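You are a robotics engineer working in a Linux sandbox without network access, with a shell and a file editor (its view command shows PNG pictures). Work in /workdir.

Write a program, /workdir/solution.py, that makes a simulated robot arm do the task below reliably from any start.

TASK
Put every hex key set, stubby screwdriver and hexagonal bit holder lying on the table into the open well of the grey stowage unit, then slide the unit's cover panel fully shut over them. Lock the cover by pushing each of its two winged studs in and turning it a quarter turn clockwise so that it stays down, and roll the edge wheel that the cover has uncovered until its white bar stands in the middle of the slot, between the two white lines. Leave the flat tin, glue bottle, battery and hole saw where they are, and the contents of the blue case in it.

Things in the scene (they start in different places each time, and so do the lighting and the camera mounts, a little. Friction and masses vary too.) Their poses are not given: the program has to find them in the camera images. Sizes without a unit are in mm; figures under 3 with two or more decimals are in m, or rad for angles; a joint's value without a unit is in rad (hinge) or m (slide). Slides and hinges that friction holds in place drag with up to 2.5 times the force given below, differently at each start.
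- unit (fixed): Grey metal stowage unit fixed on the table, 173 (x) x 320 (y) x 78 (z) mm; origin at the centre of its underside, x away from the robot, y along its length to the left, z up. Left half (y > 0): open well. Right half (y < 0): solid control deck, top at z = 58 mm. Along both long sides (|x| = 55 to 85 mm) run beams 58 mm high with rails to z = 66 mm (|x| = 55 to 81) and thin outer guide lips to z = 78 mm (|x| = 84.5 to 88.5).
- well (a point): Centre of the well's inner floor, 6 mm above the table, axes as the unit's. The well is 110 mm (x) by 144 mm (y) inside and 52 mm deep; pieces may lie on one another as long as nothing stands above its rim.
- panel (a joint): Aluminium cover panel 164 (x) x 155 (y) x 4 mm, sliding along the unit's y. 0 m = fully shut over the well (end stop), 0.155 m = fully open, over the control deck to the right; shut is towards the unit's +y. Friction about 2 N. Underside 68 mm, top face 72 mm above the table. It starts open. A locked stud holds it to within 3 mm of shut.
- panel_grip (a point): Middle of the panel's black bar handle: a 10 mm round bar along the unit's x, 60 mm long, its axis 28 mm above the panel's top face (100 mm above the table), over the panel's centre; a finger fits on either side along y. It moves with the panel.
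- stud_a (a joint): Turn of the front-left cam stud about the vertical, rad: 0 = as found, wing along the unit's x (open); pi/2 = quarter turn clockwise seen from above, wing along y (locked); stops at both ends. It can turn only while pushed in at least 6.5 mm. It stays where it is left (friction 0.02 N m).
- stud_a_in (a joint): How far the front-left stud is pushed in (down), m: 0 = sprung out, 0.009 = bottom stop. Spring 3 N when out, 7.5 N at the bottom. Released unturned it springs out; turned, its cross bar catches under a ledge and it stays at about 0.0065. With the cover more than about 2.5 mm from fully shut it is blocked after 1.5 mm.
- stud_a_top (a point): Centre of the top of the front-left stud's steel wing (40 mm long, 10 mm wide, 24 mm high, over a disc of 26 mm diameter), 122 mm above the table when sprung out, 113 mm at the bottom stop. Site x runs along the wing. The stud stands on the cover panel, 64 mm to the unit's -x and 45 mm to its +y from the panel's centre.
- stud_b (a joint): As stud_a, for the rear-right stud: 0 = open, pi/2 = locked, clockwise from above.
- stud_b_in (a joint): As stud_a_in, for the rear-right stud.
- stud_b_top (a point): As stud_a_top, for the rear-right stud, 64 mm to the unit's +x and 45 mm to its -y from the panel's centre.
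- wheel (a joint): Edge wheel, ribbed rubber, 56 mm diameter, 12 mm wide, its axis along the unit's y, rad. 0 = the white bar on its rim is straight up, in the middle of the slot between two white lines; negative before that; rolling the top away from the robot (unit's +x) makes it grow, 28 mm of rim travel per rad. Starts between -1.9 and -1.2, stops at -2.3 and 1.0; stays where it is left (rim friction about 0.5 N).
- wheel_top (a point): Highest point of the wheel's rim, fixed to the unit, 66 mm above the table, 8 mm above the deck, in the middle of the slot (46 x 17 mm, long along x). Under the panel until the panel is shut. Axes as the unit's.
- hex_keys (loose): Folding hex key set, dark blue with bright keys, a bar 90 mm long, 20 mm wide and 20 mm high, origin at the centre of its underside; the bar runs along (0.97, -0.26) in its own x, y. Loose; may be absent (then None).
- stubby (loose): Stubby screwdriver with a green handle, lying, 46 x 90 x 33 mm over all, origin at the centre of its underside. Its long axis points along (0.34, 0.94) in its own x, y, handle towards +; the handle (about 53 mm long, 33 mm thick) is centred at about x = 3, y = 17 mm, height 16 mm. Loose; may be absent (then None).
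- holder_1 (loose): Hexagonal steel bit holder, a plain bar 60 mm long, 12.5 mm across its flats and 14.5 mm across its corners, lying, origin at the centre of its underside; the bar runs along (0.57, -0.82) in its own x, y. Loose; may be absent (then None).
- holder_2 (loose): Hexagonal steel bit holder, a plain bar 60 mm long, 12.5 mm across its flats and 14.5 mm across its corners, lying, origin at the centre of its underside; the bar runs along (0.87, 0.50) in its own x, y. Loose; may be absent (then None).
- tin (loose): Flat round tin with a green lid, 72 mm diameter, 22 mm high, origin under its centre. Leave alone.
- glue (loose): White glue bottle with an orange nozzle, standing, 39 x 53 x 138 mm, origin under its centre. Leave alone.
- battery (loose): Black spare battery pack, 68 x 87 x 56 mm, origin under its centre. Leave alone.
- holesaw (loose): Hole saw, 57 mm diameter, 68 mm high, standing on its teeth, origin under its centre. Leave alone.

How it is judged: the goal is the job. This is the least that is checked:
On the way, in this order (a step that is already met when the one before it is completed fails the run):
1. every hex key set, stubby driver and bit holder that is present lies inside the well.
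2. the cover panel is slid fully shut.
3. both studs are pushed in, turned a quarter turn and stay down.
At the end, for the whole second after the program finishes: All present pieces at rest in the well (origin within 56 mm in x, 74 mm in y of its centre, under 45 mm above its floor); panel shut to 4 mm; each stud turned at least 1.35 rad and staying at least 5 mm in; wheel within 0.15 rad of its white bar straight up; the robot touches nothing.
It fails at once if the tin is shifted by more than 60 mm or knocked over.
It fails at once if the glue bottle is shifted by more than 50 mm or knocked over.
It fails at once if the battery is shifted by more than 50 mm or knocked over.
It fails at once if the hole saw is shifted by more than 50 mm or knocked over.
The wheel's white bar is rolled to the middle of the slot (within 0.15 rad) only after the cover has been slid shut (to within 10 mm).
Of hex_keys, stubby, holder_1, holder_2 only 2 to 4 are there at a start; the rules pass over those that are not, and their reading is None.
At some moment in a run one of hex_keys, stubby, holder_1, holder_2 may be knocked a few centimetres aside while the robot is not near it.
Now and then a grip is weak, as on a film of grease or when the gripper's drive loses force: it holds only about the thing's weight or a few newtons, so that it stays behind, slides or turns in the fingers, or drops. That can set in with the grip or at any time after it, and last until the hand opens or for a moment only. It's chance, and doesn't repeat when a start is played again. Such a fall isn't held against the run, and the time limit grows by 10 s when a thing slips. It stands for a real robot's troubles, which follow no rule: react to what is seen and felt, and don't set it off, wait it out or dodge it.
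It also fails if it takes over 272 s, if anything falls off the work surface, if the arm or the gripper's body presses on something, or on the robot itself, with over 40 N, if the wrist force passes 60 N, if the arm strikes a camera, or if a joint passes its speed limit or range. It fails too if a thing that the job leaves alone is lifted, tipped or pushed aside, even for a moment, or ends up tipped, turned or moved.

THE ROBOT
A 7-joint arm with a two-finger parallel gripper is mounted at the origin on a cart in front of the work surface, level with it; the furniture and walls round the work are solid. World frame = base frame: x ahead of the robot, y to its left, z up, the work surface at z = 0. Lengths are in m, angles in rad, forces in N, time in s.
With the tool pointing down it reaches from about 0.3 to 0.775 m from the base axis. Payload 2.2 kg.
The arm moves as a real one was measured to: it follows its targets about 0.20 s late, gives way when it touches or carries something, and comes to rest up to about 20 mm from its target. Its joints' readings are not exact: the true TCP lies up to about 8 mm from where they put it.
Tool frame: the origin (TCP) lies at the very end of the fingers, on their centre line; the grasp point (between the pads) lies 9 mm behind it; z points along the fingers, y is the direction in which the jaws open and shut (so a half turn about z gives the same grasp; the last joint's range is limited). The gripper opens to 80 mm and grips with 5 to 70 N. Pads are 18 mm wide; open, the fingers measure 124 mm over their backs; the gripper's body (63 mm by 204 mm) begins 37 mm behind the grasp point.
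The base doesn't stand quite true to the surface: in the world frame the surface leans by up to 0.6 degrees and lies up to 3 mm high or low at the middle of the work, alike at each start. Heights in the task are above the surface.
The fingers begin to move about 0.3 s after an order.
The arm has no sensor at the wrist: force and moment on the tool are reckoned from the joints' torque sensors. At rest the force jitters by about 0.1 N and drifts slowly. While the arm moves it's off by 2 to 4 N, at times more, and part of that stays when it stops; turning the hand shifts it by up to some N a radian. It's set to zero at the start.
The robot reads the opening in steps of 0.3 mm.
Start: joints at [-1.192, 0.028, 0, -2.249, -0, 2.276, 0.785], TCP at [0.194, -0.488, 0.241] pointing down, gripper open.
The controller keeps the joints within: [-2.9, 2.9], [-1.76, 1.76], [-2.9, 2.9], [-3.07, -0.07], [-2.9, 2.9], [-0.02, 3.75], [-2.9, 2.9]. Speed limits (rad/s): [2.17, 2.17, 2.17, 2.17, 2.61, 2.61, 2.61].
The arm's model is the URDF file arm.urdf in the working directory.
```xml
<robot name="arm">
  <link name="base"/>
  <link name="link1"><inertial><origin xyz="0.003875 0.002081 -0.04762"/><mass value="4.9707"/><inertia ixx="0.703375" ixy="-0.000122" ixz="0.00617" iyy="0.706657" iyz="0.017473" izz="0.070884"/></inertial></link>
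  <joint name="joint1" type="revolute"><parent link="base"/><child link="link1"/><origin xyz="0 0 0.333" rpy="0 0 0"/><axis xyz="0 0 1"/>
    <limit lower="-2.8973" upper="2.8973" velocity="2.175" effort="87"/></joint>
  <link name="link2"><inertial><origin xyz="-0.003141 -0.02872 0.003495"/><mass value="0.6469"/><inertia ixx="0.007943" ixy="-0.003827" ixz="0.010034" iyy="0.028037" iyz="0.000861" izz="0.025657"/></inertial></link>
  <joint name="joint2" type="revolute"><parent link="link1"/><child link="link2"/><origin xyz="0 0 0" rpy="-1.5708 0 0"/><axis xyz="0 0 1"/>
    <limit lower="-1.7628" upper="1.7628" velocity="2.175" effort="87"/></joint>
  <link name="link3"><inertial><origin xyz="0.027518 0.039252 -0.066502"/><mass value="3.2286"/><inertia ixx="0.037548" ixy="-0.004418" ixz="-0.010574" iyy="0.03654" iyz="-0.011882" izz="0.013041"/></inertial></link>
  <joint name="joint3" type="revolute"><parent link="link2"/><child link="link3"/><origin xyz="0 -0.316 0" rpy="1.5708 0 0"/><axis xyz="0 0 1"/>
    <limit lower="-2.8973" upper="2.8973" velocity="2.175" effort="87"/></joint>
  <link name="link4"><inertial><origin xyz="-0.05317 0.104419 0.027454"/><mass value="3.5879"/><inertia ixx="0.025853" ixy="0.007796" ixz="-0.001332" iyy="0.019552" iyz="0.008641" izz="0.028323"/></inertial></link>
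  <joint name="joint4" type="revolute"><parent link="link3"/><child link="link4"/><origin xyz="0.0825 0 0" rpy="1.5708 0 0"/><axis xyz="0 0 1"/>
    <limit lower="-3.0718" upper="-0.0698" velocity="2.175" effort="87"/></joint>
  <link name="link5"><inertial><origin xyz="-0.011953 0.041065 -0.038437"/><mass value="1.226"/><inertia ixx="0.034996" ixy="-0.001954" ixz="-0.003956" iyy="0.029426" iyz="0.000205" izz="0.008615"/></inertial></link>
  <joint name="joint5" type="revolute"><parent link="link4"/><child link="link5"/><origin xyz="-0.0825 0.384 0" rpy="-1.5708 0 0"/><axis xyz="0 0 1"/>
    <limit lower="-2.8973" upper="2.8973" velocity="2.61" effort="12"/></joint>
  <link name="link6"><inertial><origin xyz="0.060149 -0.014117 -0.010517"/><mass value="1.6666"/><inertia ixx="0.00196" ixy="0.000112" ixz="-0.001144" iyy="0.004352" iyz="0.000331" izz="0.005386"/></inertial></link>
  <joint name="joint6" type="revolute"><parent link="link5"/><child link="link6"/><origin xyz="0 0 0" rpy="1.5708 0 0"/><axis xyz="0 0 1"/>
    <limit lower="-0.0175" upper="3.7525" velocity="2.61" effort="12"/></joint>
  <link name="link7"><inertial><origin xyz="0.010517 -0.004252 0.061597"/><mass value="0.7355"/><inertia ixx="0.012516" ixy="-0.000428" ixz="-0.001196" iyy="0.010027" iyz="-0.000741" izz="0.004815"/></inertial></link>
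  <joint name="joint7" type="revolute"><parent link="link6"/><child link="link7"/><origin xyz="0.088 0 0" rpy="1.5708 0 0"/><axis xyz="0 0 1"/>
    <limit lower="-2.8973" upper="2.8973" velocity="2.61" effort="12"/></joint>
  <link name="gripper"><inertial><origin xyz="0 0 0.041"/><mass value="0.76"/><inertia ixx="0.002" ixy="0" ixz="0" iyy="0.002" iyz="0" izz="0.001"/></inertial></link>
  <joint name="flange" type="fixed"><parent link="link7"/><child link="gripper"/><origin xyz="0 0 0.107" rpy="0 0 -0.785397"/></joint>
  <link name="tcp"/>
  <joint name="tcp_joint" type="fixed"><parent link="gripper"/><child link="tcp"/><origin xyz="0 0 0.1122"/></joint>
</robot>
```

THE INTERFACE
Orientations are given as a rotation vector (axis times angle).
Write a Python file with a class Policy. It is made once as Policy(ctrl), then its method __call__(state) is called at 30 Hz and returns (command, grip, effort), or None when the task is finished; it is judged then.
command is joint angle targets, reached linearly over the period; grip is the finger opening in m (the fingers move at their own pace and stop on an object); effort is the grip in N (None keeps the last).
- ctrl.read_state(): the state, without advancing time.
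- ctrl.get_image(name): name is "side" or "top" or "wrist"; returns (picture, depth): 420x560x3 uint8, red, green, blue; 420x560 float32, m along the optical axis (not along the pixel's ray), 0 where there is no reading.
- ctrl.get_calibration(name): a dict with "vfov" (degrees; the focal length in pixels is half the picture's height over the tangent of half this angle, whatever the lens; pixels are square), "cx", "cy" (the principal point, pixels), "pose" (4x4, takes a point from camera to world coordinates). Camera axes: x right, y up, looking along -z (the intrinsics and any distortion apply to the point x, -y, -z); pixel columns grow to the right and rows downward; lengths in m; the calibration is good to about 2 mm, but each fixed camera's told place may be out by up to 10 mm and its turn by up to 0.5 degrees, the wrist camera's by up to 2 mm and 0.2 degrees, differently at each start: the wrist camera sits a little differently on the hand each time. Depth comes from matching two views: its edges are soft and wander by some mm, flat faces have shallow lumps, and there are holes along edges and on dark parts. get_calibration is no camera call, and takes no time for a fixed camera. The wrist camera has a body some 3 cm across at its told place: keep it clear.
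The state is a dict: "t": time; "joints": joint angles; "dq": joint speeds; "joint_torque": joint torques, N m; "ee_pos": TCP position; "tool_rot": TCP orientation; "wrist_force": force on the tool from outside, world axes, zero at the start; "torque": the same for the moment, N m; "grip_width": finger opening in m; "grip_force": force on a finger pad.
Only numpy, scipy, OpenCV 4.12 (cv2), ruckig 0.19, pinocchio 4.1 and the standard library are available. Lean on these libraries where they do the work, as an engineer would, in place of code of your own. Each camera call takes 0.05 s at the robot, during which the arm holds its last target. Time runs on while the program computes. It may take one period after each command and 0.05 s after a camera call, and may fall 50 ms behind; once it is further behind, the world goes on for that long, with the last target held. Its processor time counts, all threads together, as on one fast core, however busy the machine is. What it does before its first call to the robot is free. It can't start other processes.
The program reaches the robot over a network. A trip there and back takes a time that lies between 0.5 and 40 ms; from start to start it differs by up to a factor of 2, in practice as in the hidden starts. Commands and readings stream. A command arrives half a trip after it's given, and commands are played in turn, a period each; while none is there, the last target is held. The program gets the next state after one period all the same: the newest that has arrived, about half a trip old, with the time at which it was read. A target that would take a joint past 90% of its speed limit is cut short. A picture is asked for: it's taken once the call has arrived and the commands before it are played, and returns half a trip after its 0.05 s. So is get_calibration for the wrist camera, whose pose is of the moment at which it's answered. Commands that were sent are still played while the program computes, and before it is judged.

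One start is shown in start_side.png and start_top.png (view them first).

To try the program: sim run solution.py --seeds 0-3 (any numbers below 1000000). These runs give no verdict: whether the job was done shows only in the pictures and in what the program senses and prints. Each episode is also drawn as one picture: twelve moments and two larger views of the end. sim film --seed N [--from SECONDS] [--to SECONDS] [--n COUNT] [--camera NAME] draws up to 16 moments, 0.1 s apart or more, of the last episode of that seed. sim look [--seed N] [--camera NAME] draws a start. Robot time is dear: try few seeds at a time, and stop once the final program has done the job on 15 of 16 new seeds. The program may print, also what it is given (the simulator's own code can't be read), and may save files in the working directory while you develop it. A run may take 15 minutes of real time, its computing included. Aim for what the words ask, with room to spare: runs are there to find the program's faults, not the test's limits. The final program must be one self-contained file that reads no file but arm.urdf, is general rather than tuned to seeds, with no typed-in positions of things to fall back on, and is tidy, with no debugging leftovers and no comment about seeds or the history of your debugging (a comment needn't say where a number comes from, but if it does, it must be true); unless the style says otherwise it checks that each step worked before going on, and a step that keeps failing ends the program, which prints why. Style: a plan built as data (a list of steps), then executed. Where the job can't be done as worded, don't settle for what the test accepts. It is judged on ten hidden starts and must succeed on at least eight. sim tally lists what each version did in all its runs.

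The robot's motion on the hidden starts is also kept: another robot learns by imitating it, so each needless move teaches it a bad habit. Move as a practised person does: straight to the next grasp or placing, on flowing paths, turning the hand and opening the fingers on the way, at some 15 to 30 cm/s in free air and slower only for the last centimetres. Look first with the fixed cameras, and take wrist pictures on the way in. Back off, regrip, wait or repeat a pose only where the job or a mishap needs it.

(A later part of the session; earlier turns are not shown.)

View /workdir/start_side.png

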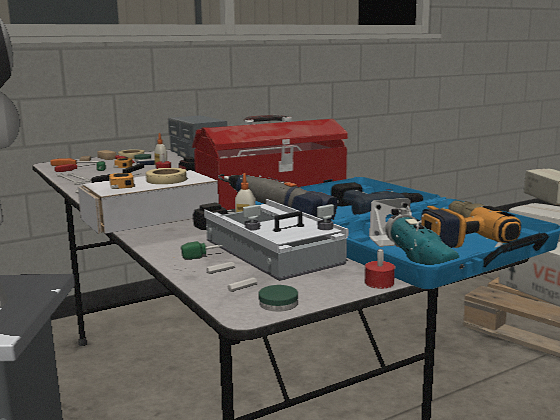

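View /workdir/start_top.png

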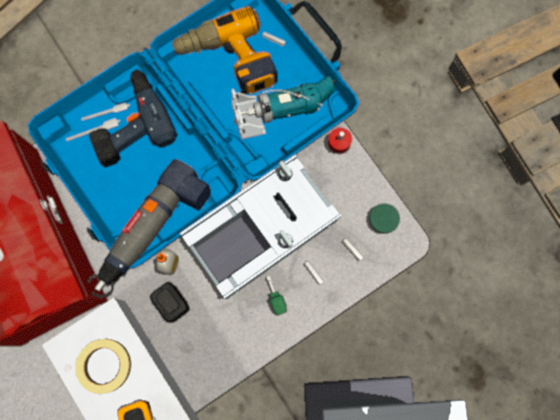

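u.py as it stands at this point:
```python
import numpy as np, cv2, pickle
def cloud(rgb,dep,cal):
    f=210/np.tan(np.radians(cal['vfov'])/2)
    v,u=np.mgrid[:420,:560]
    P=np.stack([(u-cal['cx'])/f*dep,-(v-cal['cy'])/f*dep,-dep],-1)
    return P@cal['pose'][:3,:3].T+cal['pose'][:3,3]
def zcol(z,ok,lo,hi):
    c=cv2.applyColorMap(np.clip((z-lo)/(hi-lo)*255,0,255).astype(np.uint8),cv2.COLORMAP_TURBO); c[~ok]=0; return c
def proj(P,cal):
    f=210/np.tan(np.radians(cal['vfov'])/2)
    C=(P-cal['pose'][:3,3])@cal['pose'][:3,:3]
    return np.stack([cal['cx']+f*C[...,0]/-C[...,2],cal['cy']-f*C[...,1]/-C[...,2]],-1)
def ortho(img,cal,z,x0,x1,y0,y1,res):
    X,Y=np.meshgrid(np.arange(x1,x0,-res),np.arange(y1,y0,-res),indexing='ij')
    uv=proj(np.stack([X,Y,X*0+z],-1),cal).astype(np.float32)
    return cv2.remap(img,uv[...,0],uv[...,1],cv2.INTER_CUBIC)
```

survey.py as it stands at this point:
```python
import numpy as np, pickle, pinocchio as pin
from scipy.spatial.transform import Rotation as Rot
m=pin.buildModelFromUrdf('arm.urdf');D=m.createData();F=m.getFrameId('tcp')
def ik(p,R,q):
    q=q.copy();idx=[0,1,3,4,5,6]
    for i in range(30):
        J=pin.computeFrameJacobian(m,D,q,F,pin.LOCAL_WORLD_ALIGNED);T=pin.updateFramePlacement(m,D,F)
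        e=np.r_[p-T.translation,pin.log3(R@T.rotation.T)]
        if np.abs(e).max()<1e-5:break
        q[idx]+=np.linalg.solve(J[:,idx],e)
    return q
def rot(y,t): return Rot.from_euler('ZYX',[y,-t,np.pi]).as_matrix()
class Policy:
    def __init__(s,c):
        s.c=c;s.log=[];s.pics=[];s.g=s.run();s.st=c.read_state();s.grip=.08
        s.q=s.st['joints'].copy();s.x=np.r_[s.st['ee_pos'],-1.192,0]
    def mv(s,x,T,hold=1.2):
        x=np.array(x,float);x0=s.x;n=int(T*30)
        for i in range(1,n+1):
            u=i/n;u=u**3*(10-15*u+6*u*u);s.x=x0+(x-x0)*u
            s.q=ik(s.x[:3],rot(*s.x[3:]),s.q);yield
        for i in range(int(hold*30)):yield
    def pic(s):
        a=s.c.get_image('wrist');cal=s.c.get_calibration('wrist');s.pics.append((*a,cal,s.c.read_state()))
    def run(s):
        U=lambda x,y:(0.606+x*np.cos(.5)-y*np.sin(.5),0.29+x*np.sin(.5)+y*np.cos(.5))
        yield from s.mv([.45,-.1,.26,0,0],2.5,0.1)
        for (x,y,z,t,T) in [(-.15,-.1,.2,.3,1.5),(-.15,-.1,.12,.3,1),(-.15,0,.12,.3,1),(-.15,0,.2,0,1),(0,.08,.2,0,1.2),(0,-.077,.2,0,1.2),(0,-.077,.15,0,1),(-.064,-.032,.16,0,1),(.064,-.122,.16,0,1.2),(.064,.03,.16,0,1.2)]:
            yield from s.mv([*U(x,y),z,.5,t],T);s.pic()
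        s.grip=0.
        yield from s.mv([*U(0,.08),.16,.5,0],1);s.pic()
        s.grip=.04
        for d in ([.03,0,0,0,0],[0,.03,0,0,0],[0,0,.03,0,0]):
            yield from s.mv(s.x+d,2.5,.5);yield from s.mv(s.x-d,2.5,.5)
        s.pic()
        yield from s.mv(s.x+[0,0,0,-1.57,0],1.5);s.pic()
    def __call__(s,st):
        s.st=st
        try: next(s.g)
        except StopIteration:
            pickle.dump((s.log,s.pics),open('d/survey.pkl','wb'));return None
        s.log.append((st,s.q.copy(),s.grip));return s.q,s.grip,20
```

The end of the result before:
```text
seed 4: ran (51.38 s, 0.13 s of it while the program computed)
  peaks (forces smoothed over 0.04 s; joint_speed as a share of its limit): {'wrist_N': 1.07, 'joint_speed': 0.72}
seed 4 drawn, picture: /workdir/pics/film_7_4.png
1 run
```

```bash
cd /workdir; cat >> u.py <<'E'
def plot(t,series,fn,W=1700,H=220):
    ims=[];cols=[(0,0,255),(0,160,0),(255,0,0),(0,0,0),(200,0,200),(0,160,200),(160,160,0)]
    for name,Y in series:
        Y=np.asarray(Y,float).reshape(len(t),-1);im=np.full((H,W,3),255,np.uint8)
        lo,hi=np.nanmin(Y),np.nanmax(Y)+1e-9
        X=(t-t[0])/(t[-1]-t[0])*(W-70)+65
        for s in range(int(np.ceil(t[0])),int(t[-1])+1):
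            x=int((s-t[0])/(t[-1]-t[0])*(W-70)+65);cv2.line(im,(x,0),(x,H),(225,225,225));cv2.putText(im,str(s),(x,H-3),0,.35,(0,0,0))
        for v in list(np.linspace(lo,hi,5))+([0] if lo<0<hi else []):
            y=int(H-15-(v-lo)/(hi-lo)*(H-30));cv2.line(im,(65,y),(W,y),(200,200,200));cv2.putText(im,'%.4g'%v,(0,y+4),0,.4,(0,0,0))
        for k in range(Y.shape[1]):
            cv2.polylines(im,[np.stack([X,H-15-(np.nan_to_num(Y[:,k])-lo)/(hi-lo)*(H-30)],1).astype(np.int32)],False,cols[k],1,cv2.LINE_AA)
        cv2.putText(im,name,(70,14),0,.5,(0,0,0));ims.append(im)
    cv2.imwrite(fn,np.vstack(ims))
E
python3 -c "
from u import *
import survey as S, pinocchio as pin
log,pics=pickle.load(open('d/survey.pkl','rb'))
t=np.array([l[0]['t'] for l in log]);q=np.array([l[0]['joints'] for l in log]);c=np.array([l[1] for l in log])
def fk(q):
    pin.framesForwardKinematics(S.m,S.D,q);return S.D.oMf[S.F].translation.copy()
pc=np.array([fk(x) for x in c]);p=np.array([l[0]['ee_pos'] for l in log])
print(np.abs(p-np.array([fk(x) for x in q])).max(), np.unique(np.diff(t).round(3),return_counts=True))
cd=np.roll(c,6,0);cd[:6]=c[0];pd=np.roll(pc,6,0);pd[:6]=pc[0]
plot(t,[('pc',pc),('perr',(p-pd)*1e3),('qerr1-4',(q-cd)[:,:4]),('qerr5-7',(q-cd)[:,4:]),('F',[l[0]['wrist_force'] for l in log]),('M',[l[0]['torque'] for l in log]),('g',[(l[0]['grip_width'],l[2]) for l in log])],'m.png')
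ims=[x[0][...,::-1] for x in pics[:12]]
cv2.imwrite('m2.png',np.vstack([np.hstack(ims[i:i+3]) for i in (0,3,6,9)]))
ims=[zcol(cloud(*x[:3])[...,2],x[1]>0,-.01,.13) for x in pics[:12]]
cv2.imwrite('m3.png',np.vstack([np.hstack(ims[i:i+3]) for i in (0,3,6,9)]))
"
```

View /workdir/m.png

View /workdir/m2.png

View /workdir/m3.png

View /workdir/pics/film_7_4.png

```text
3.9873820994948406e-06 (array([0.025, 0.033, 0.117, 0.125]), array([   1, 1450,    5,    7]))
```

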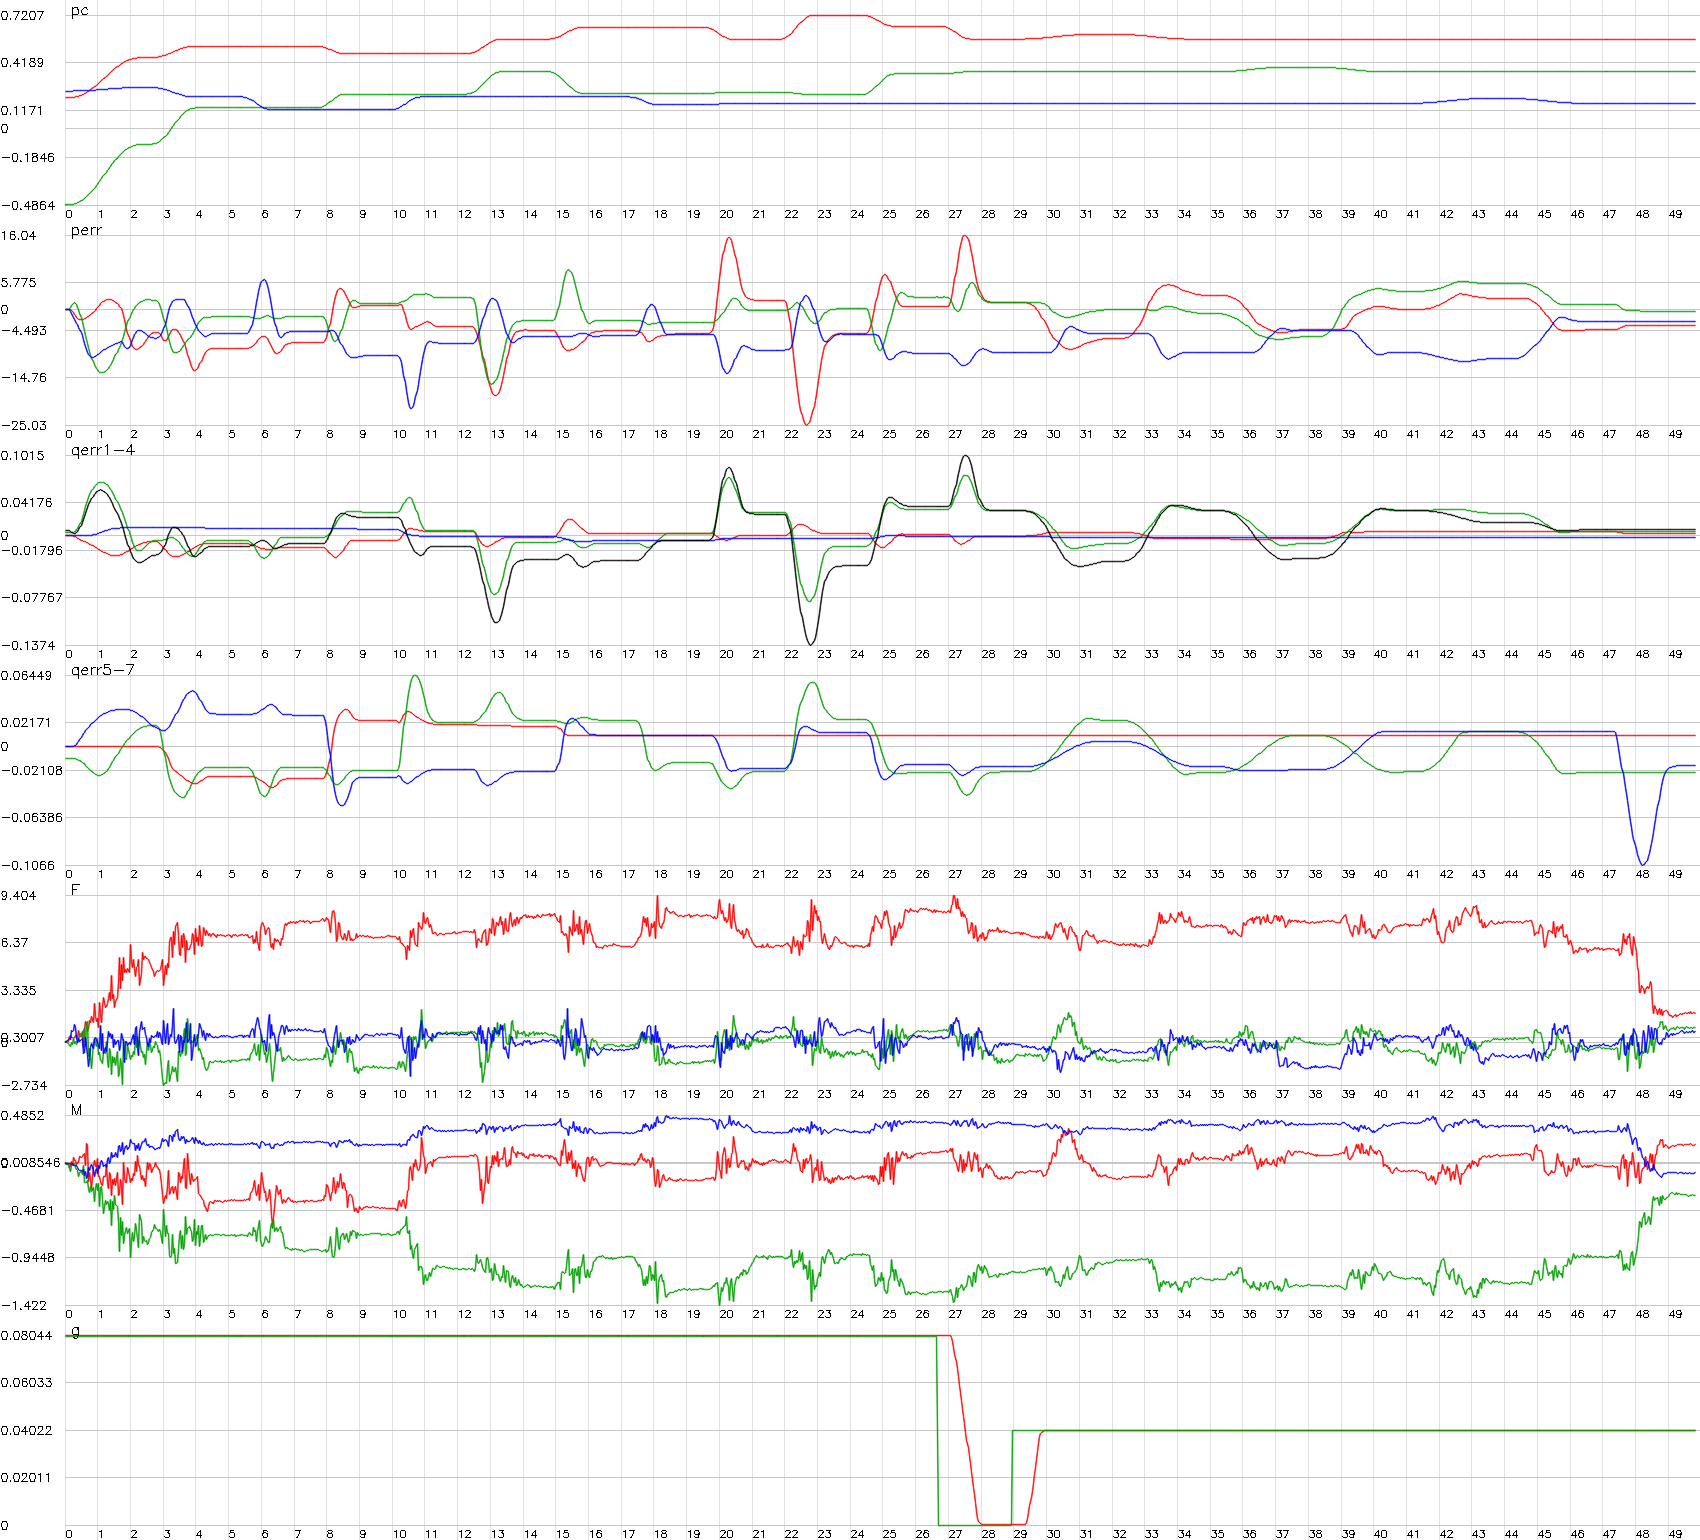

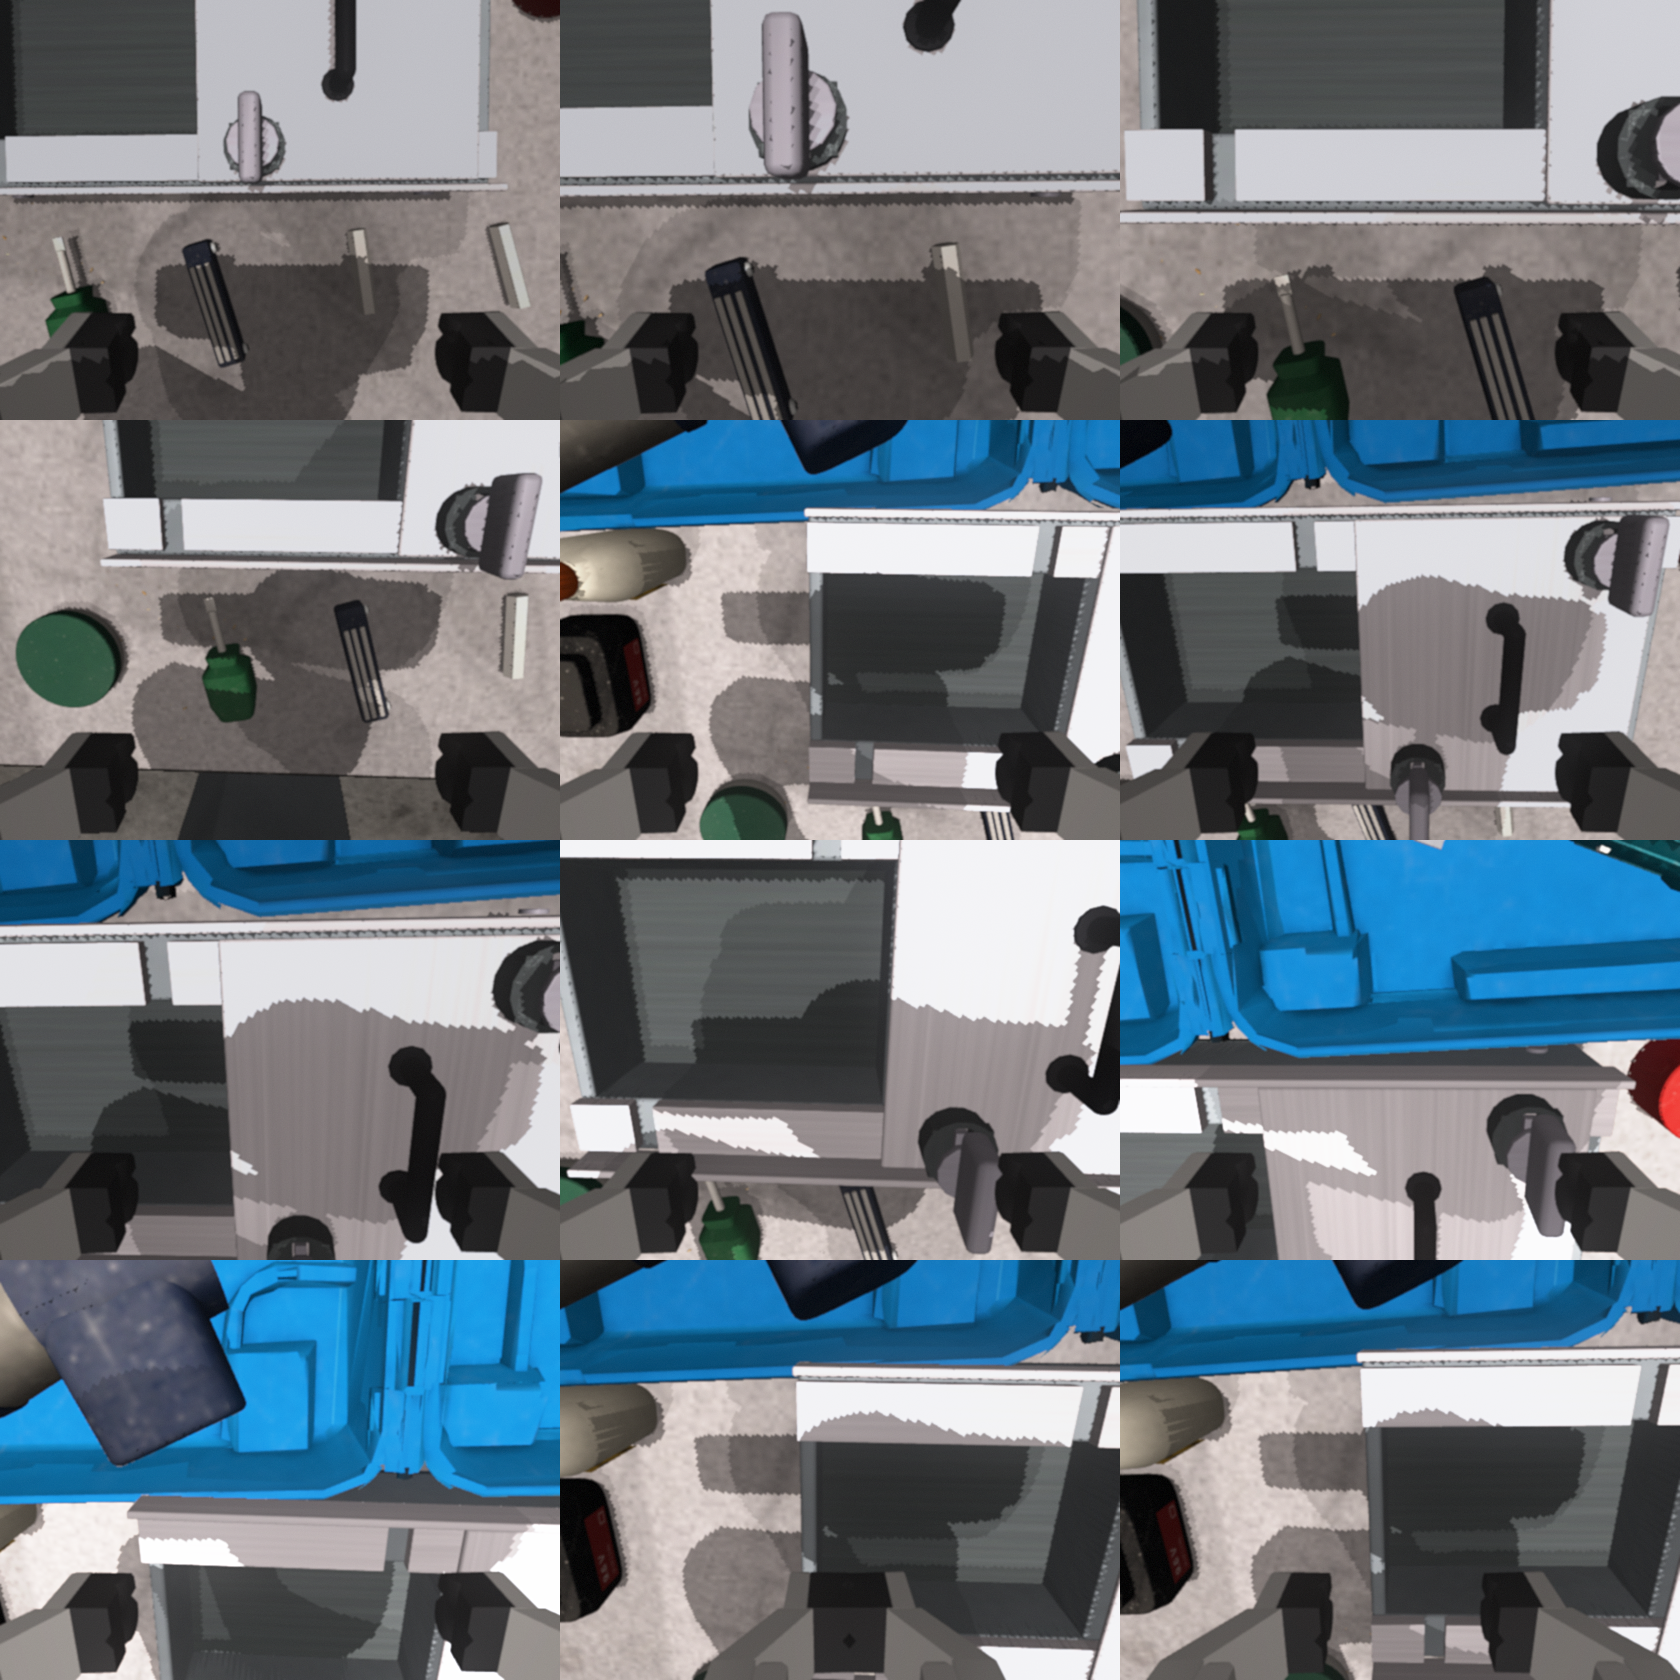

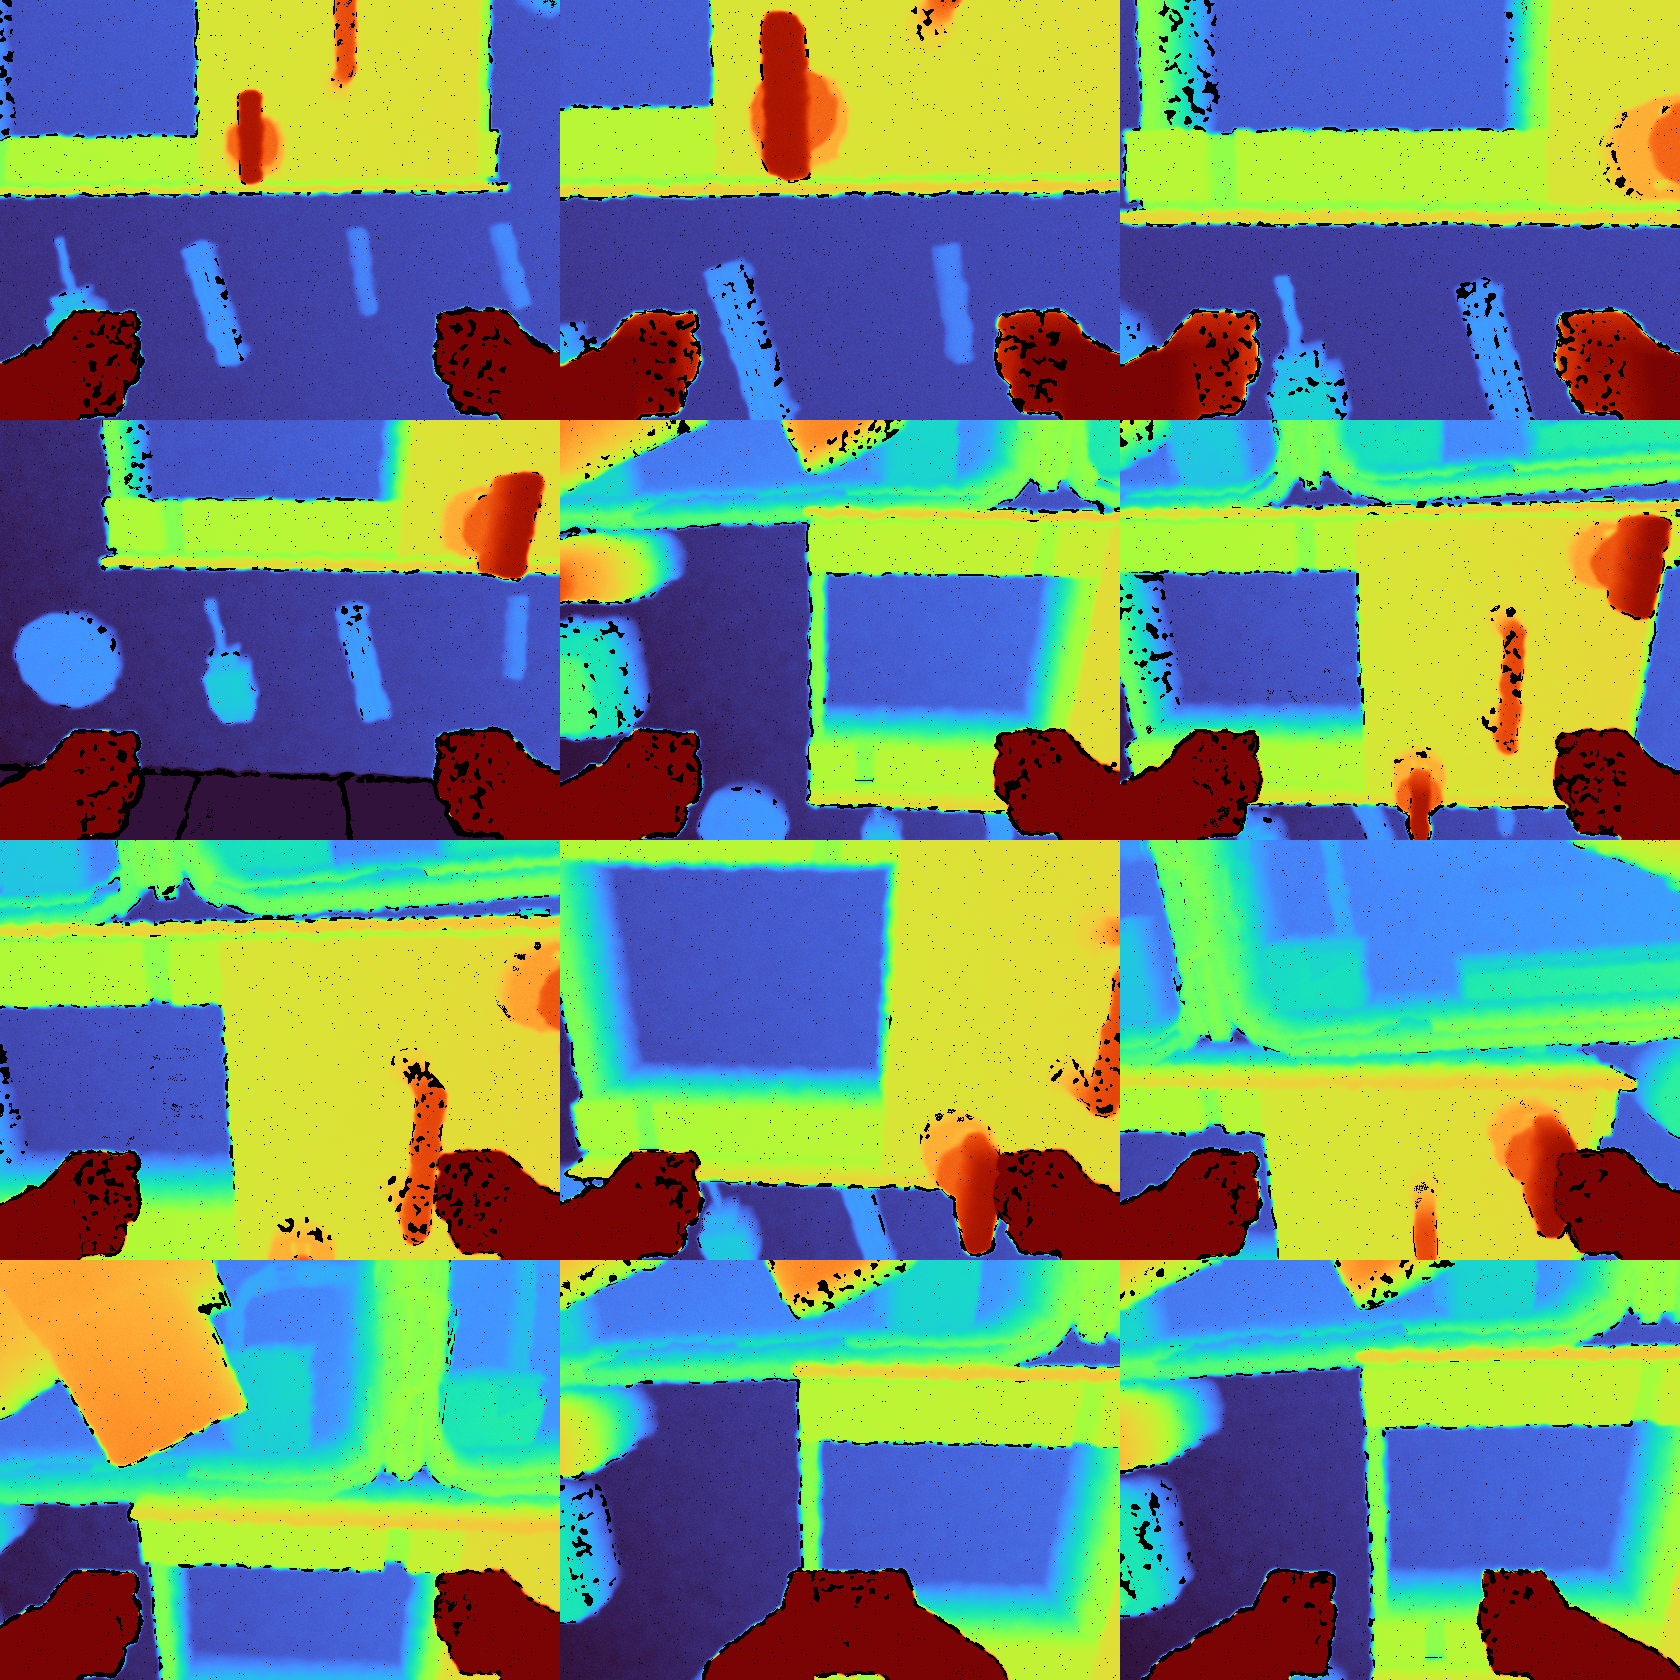

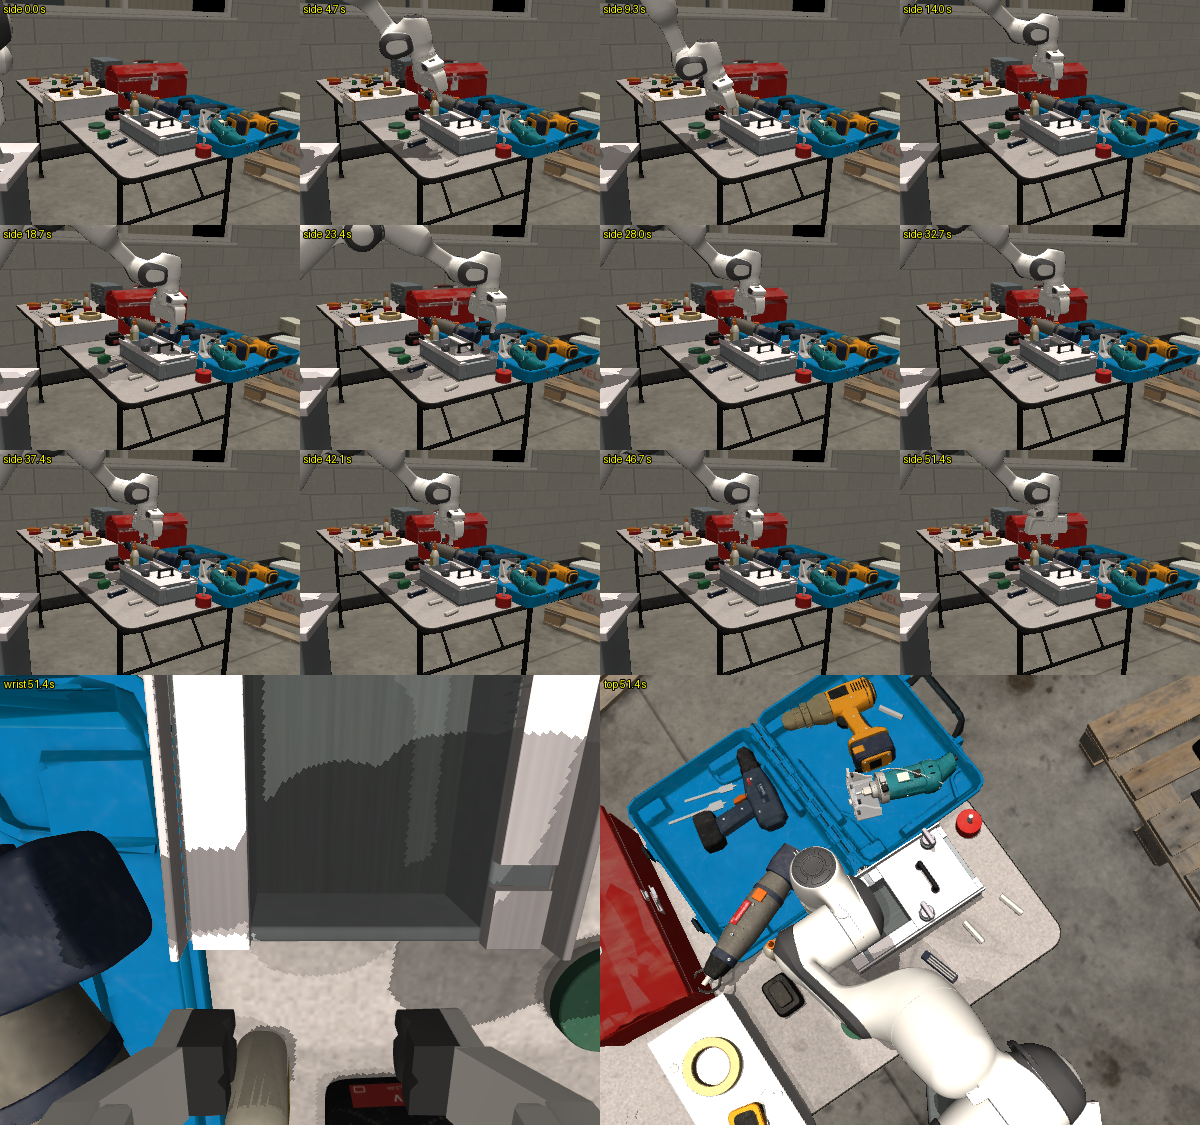

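```bash
cd /workdir; cat > ident.py <<'E'
from u import *
import survey as S, pinocchio as pin
from scipy.signal import savgol_filter as sg
from scipy.optimize import least_squares
np.set_printoptions(precision=3,suppress=True,linewidth=150)
log,pics=pickle.load(open('d/survey.pkl','rb'))
t=np.array([l[0]['t'] for l in log]);q=np.array([l[0]['joints'] for l in log]);c=np.array([l[1] for l in log]);dq=np.array([l[0]['dq'] for l in log])
tau=np.array([l[0]['joint_torque'] for l in log])
v=sg(q,5,3,1,1/30,axis=0);a=sg(q,7,3,2,1/30,axis=0)
J=np.array([pin.computeFrameJacobian(S.m,S.D,x,S.m.getFrameId('gripper'),pin.LOCAL_WORLD_ALIGNED).copy() for x in q])
I=np.array([pin.rnea(S.m,S.D,x,y,z).copy()-pin.computeGeneralizedGravity(S.m,S.D,x) for x,y,z in zip(q,v,a)])
mv=np.abs(v)>.02
def parts(p):
    d=p[0];Kq=p[1:8];Dq=p[8:15];kx,kr,dx,dr=p[15:19];fr=p[19:26];b=p[26:33];arm=p[33];m=p[34]
    cd=np.stack([np.interp(t-d,t,c[:,j]) for j in range(7)],1);e=cd-q
    w=np.einsum('nij,nj->ni',J,e)*np.repeat([kx,kr],3)-np.einsum('nij,nj->ni',J,v)*np.repeat([dx,dr],3)
    w[:,2]-=m
    return Kq*e-Dq*v+np.einsum('nij,ni->nj',J,w)-I-arm*a-b,fr
p0=np.r_[.05,40,30,50,25,35,25,10,4,6,5,5,3,2,1,400,15,37,2,[.5]*7,[0]*7,.1,0]
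def res(p):
    r,fr=parts(p);r=r-fr*np.sign(v);return np.r_[r[mv],(p[1:8]-p0[1:8])*10,(p[8:15]-p0[8:15])*.3,p[26:33]*.1,(p[19:26]-.5)*.1]
o=least_squares(res,p0);p=o.x;print(p[0],p[1:8],p[8:15],p[15:19],p[19:26],p[26:33],p[33:],np.std(o.fun),sep='\n')
r,fr=parts(p)
plot(t,[(str(j+1),np.c_[r[:,j],np.tanh(v[:,j]/.01)*fr[j]]) for j in range(7)],'m.png')
E
python3 ident.py
```

View /workdir/m.png

```text
0.11365010135940974
[40.    29.996 50.    24.998 35.    25.    10.   ]
[5.329 7.007 4.999 6.101 3.52  2.522 1.324]
[357.486  16.072  31.867   2.143]
[0.767 1.128 0.533 0.765 0.838 0.673 0.378]
[ 0.012 -0.432 -0.033  0.178  0.092  0.205 -0.018]
[0.07  2.748]
0.08749963188748679
```

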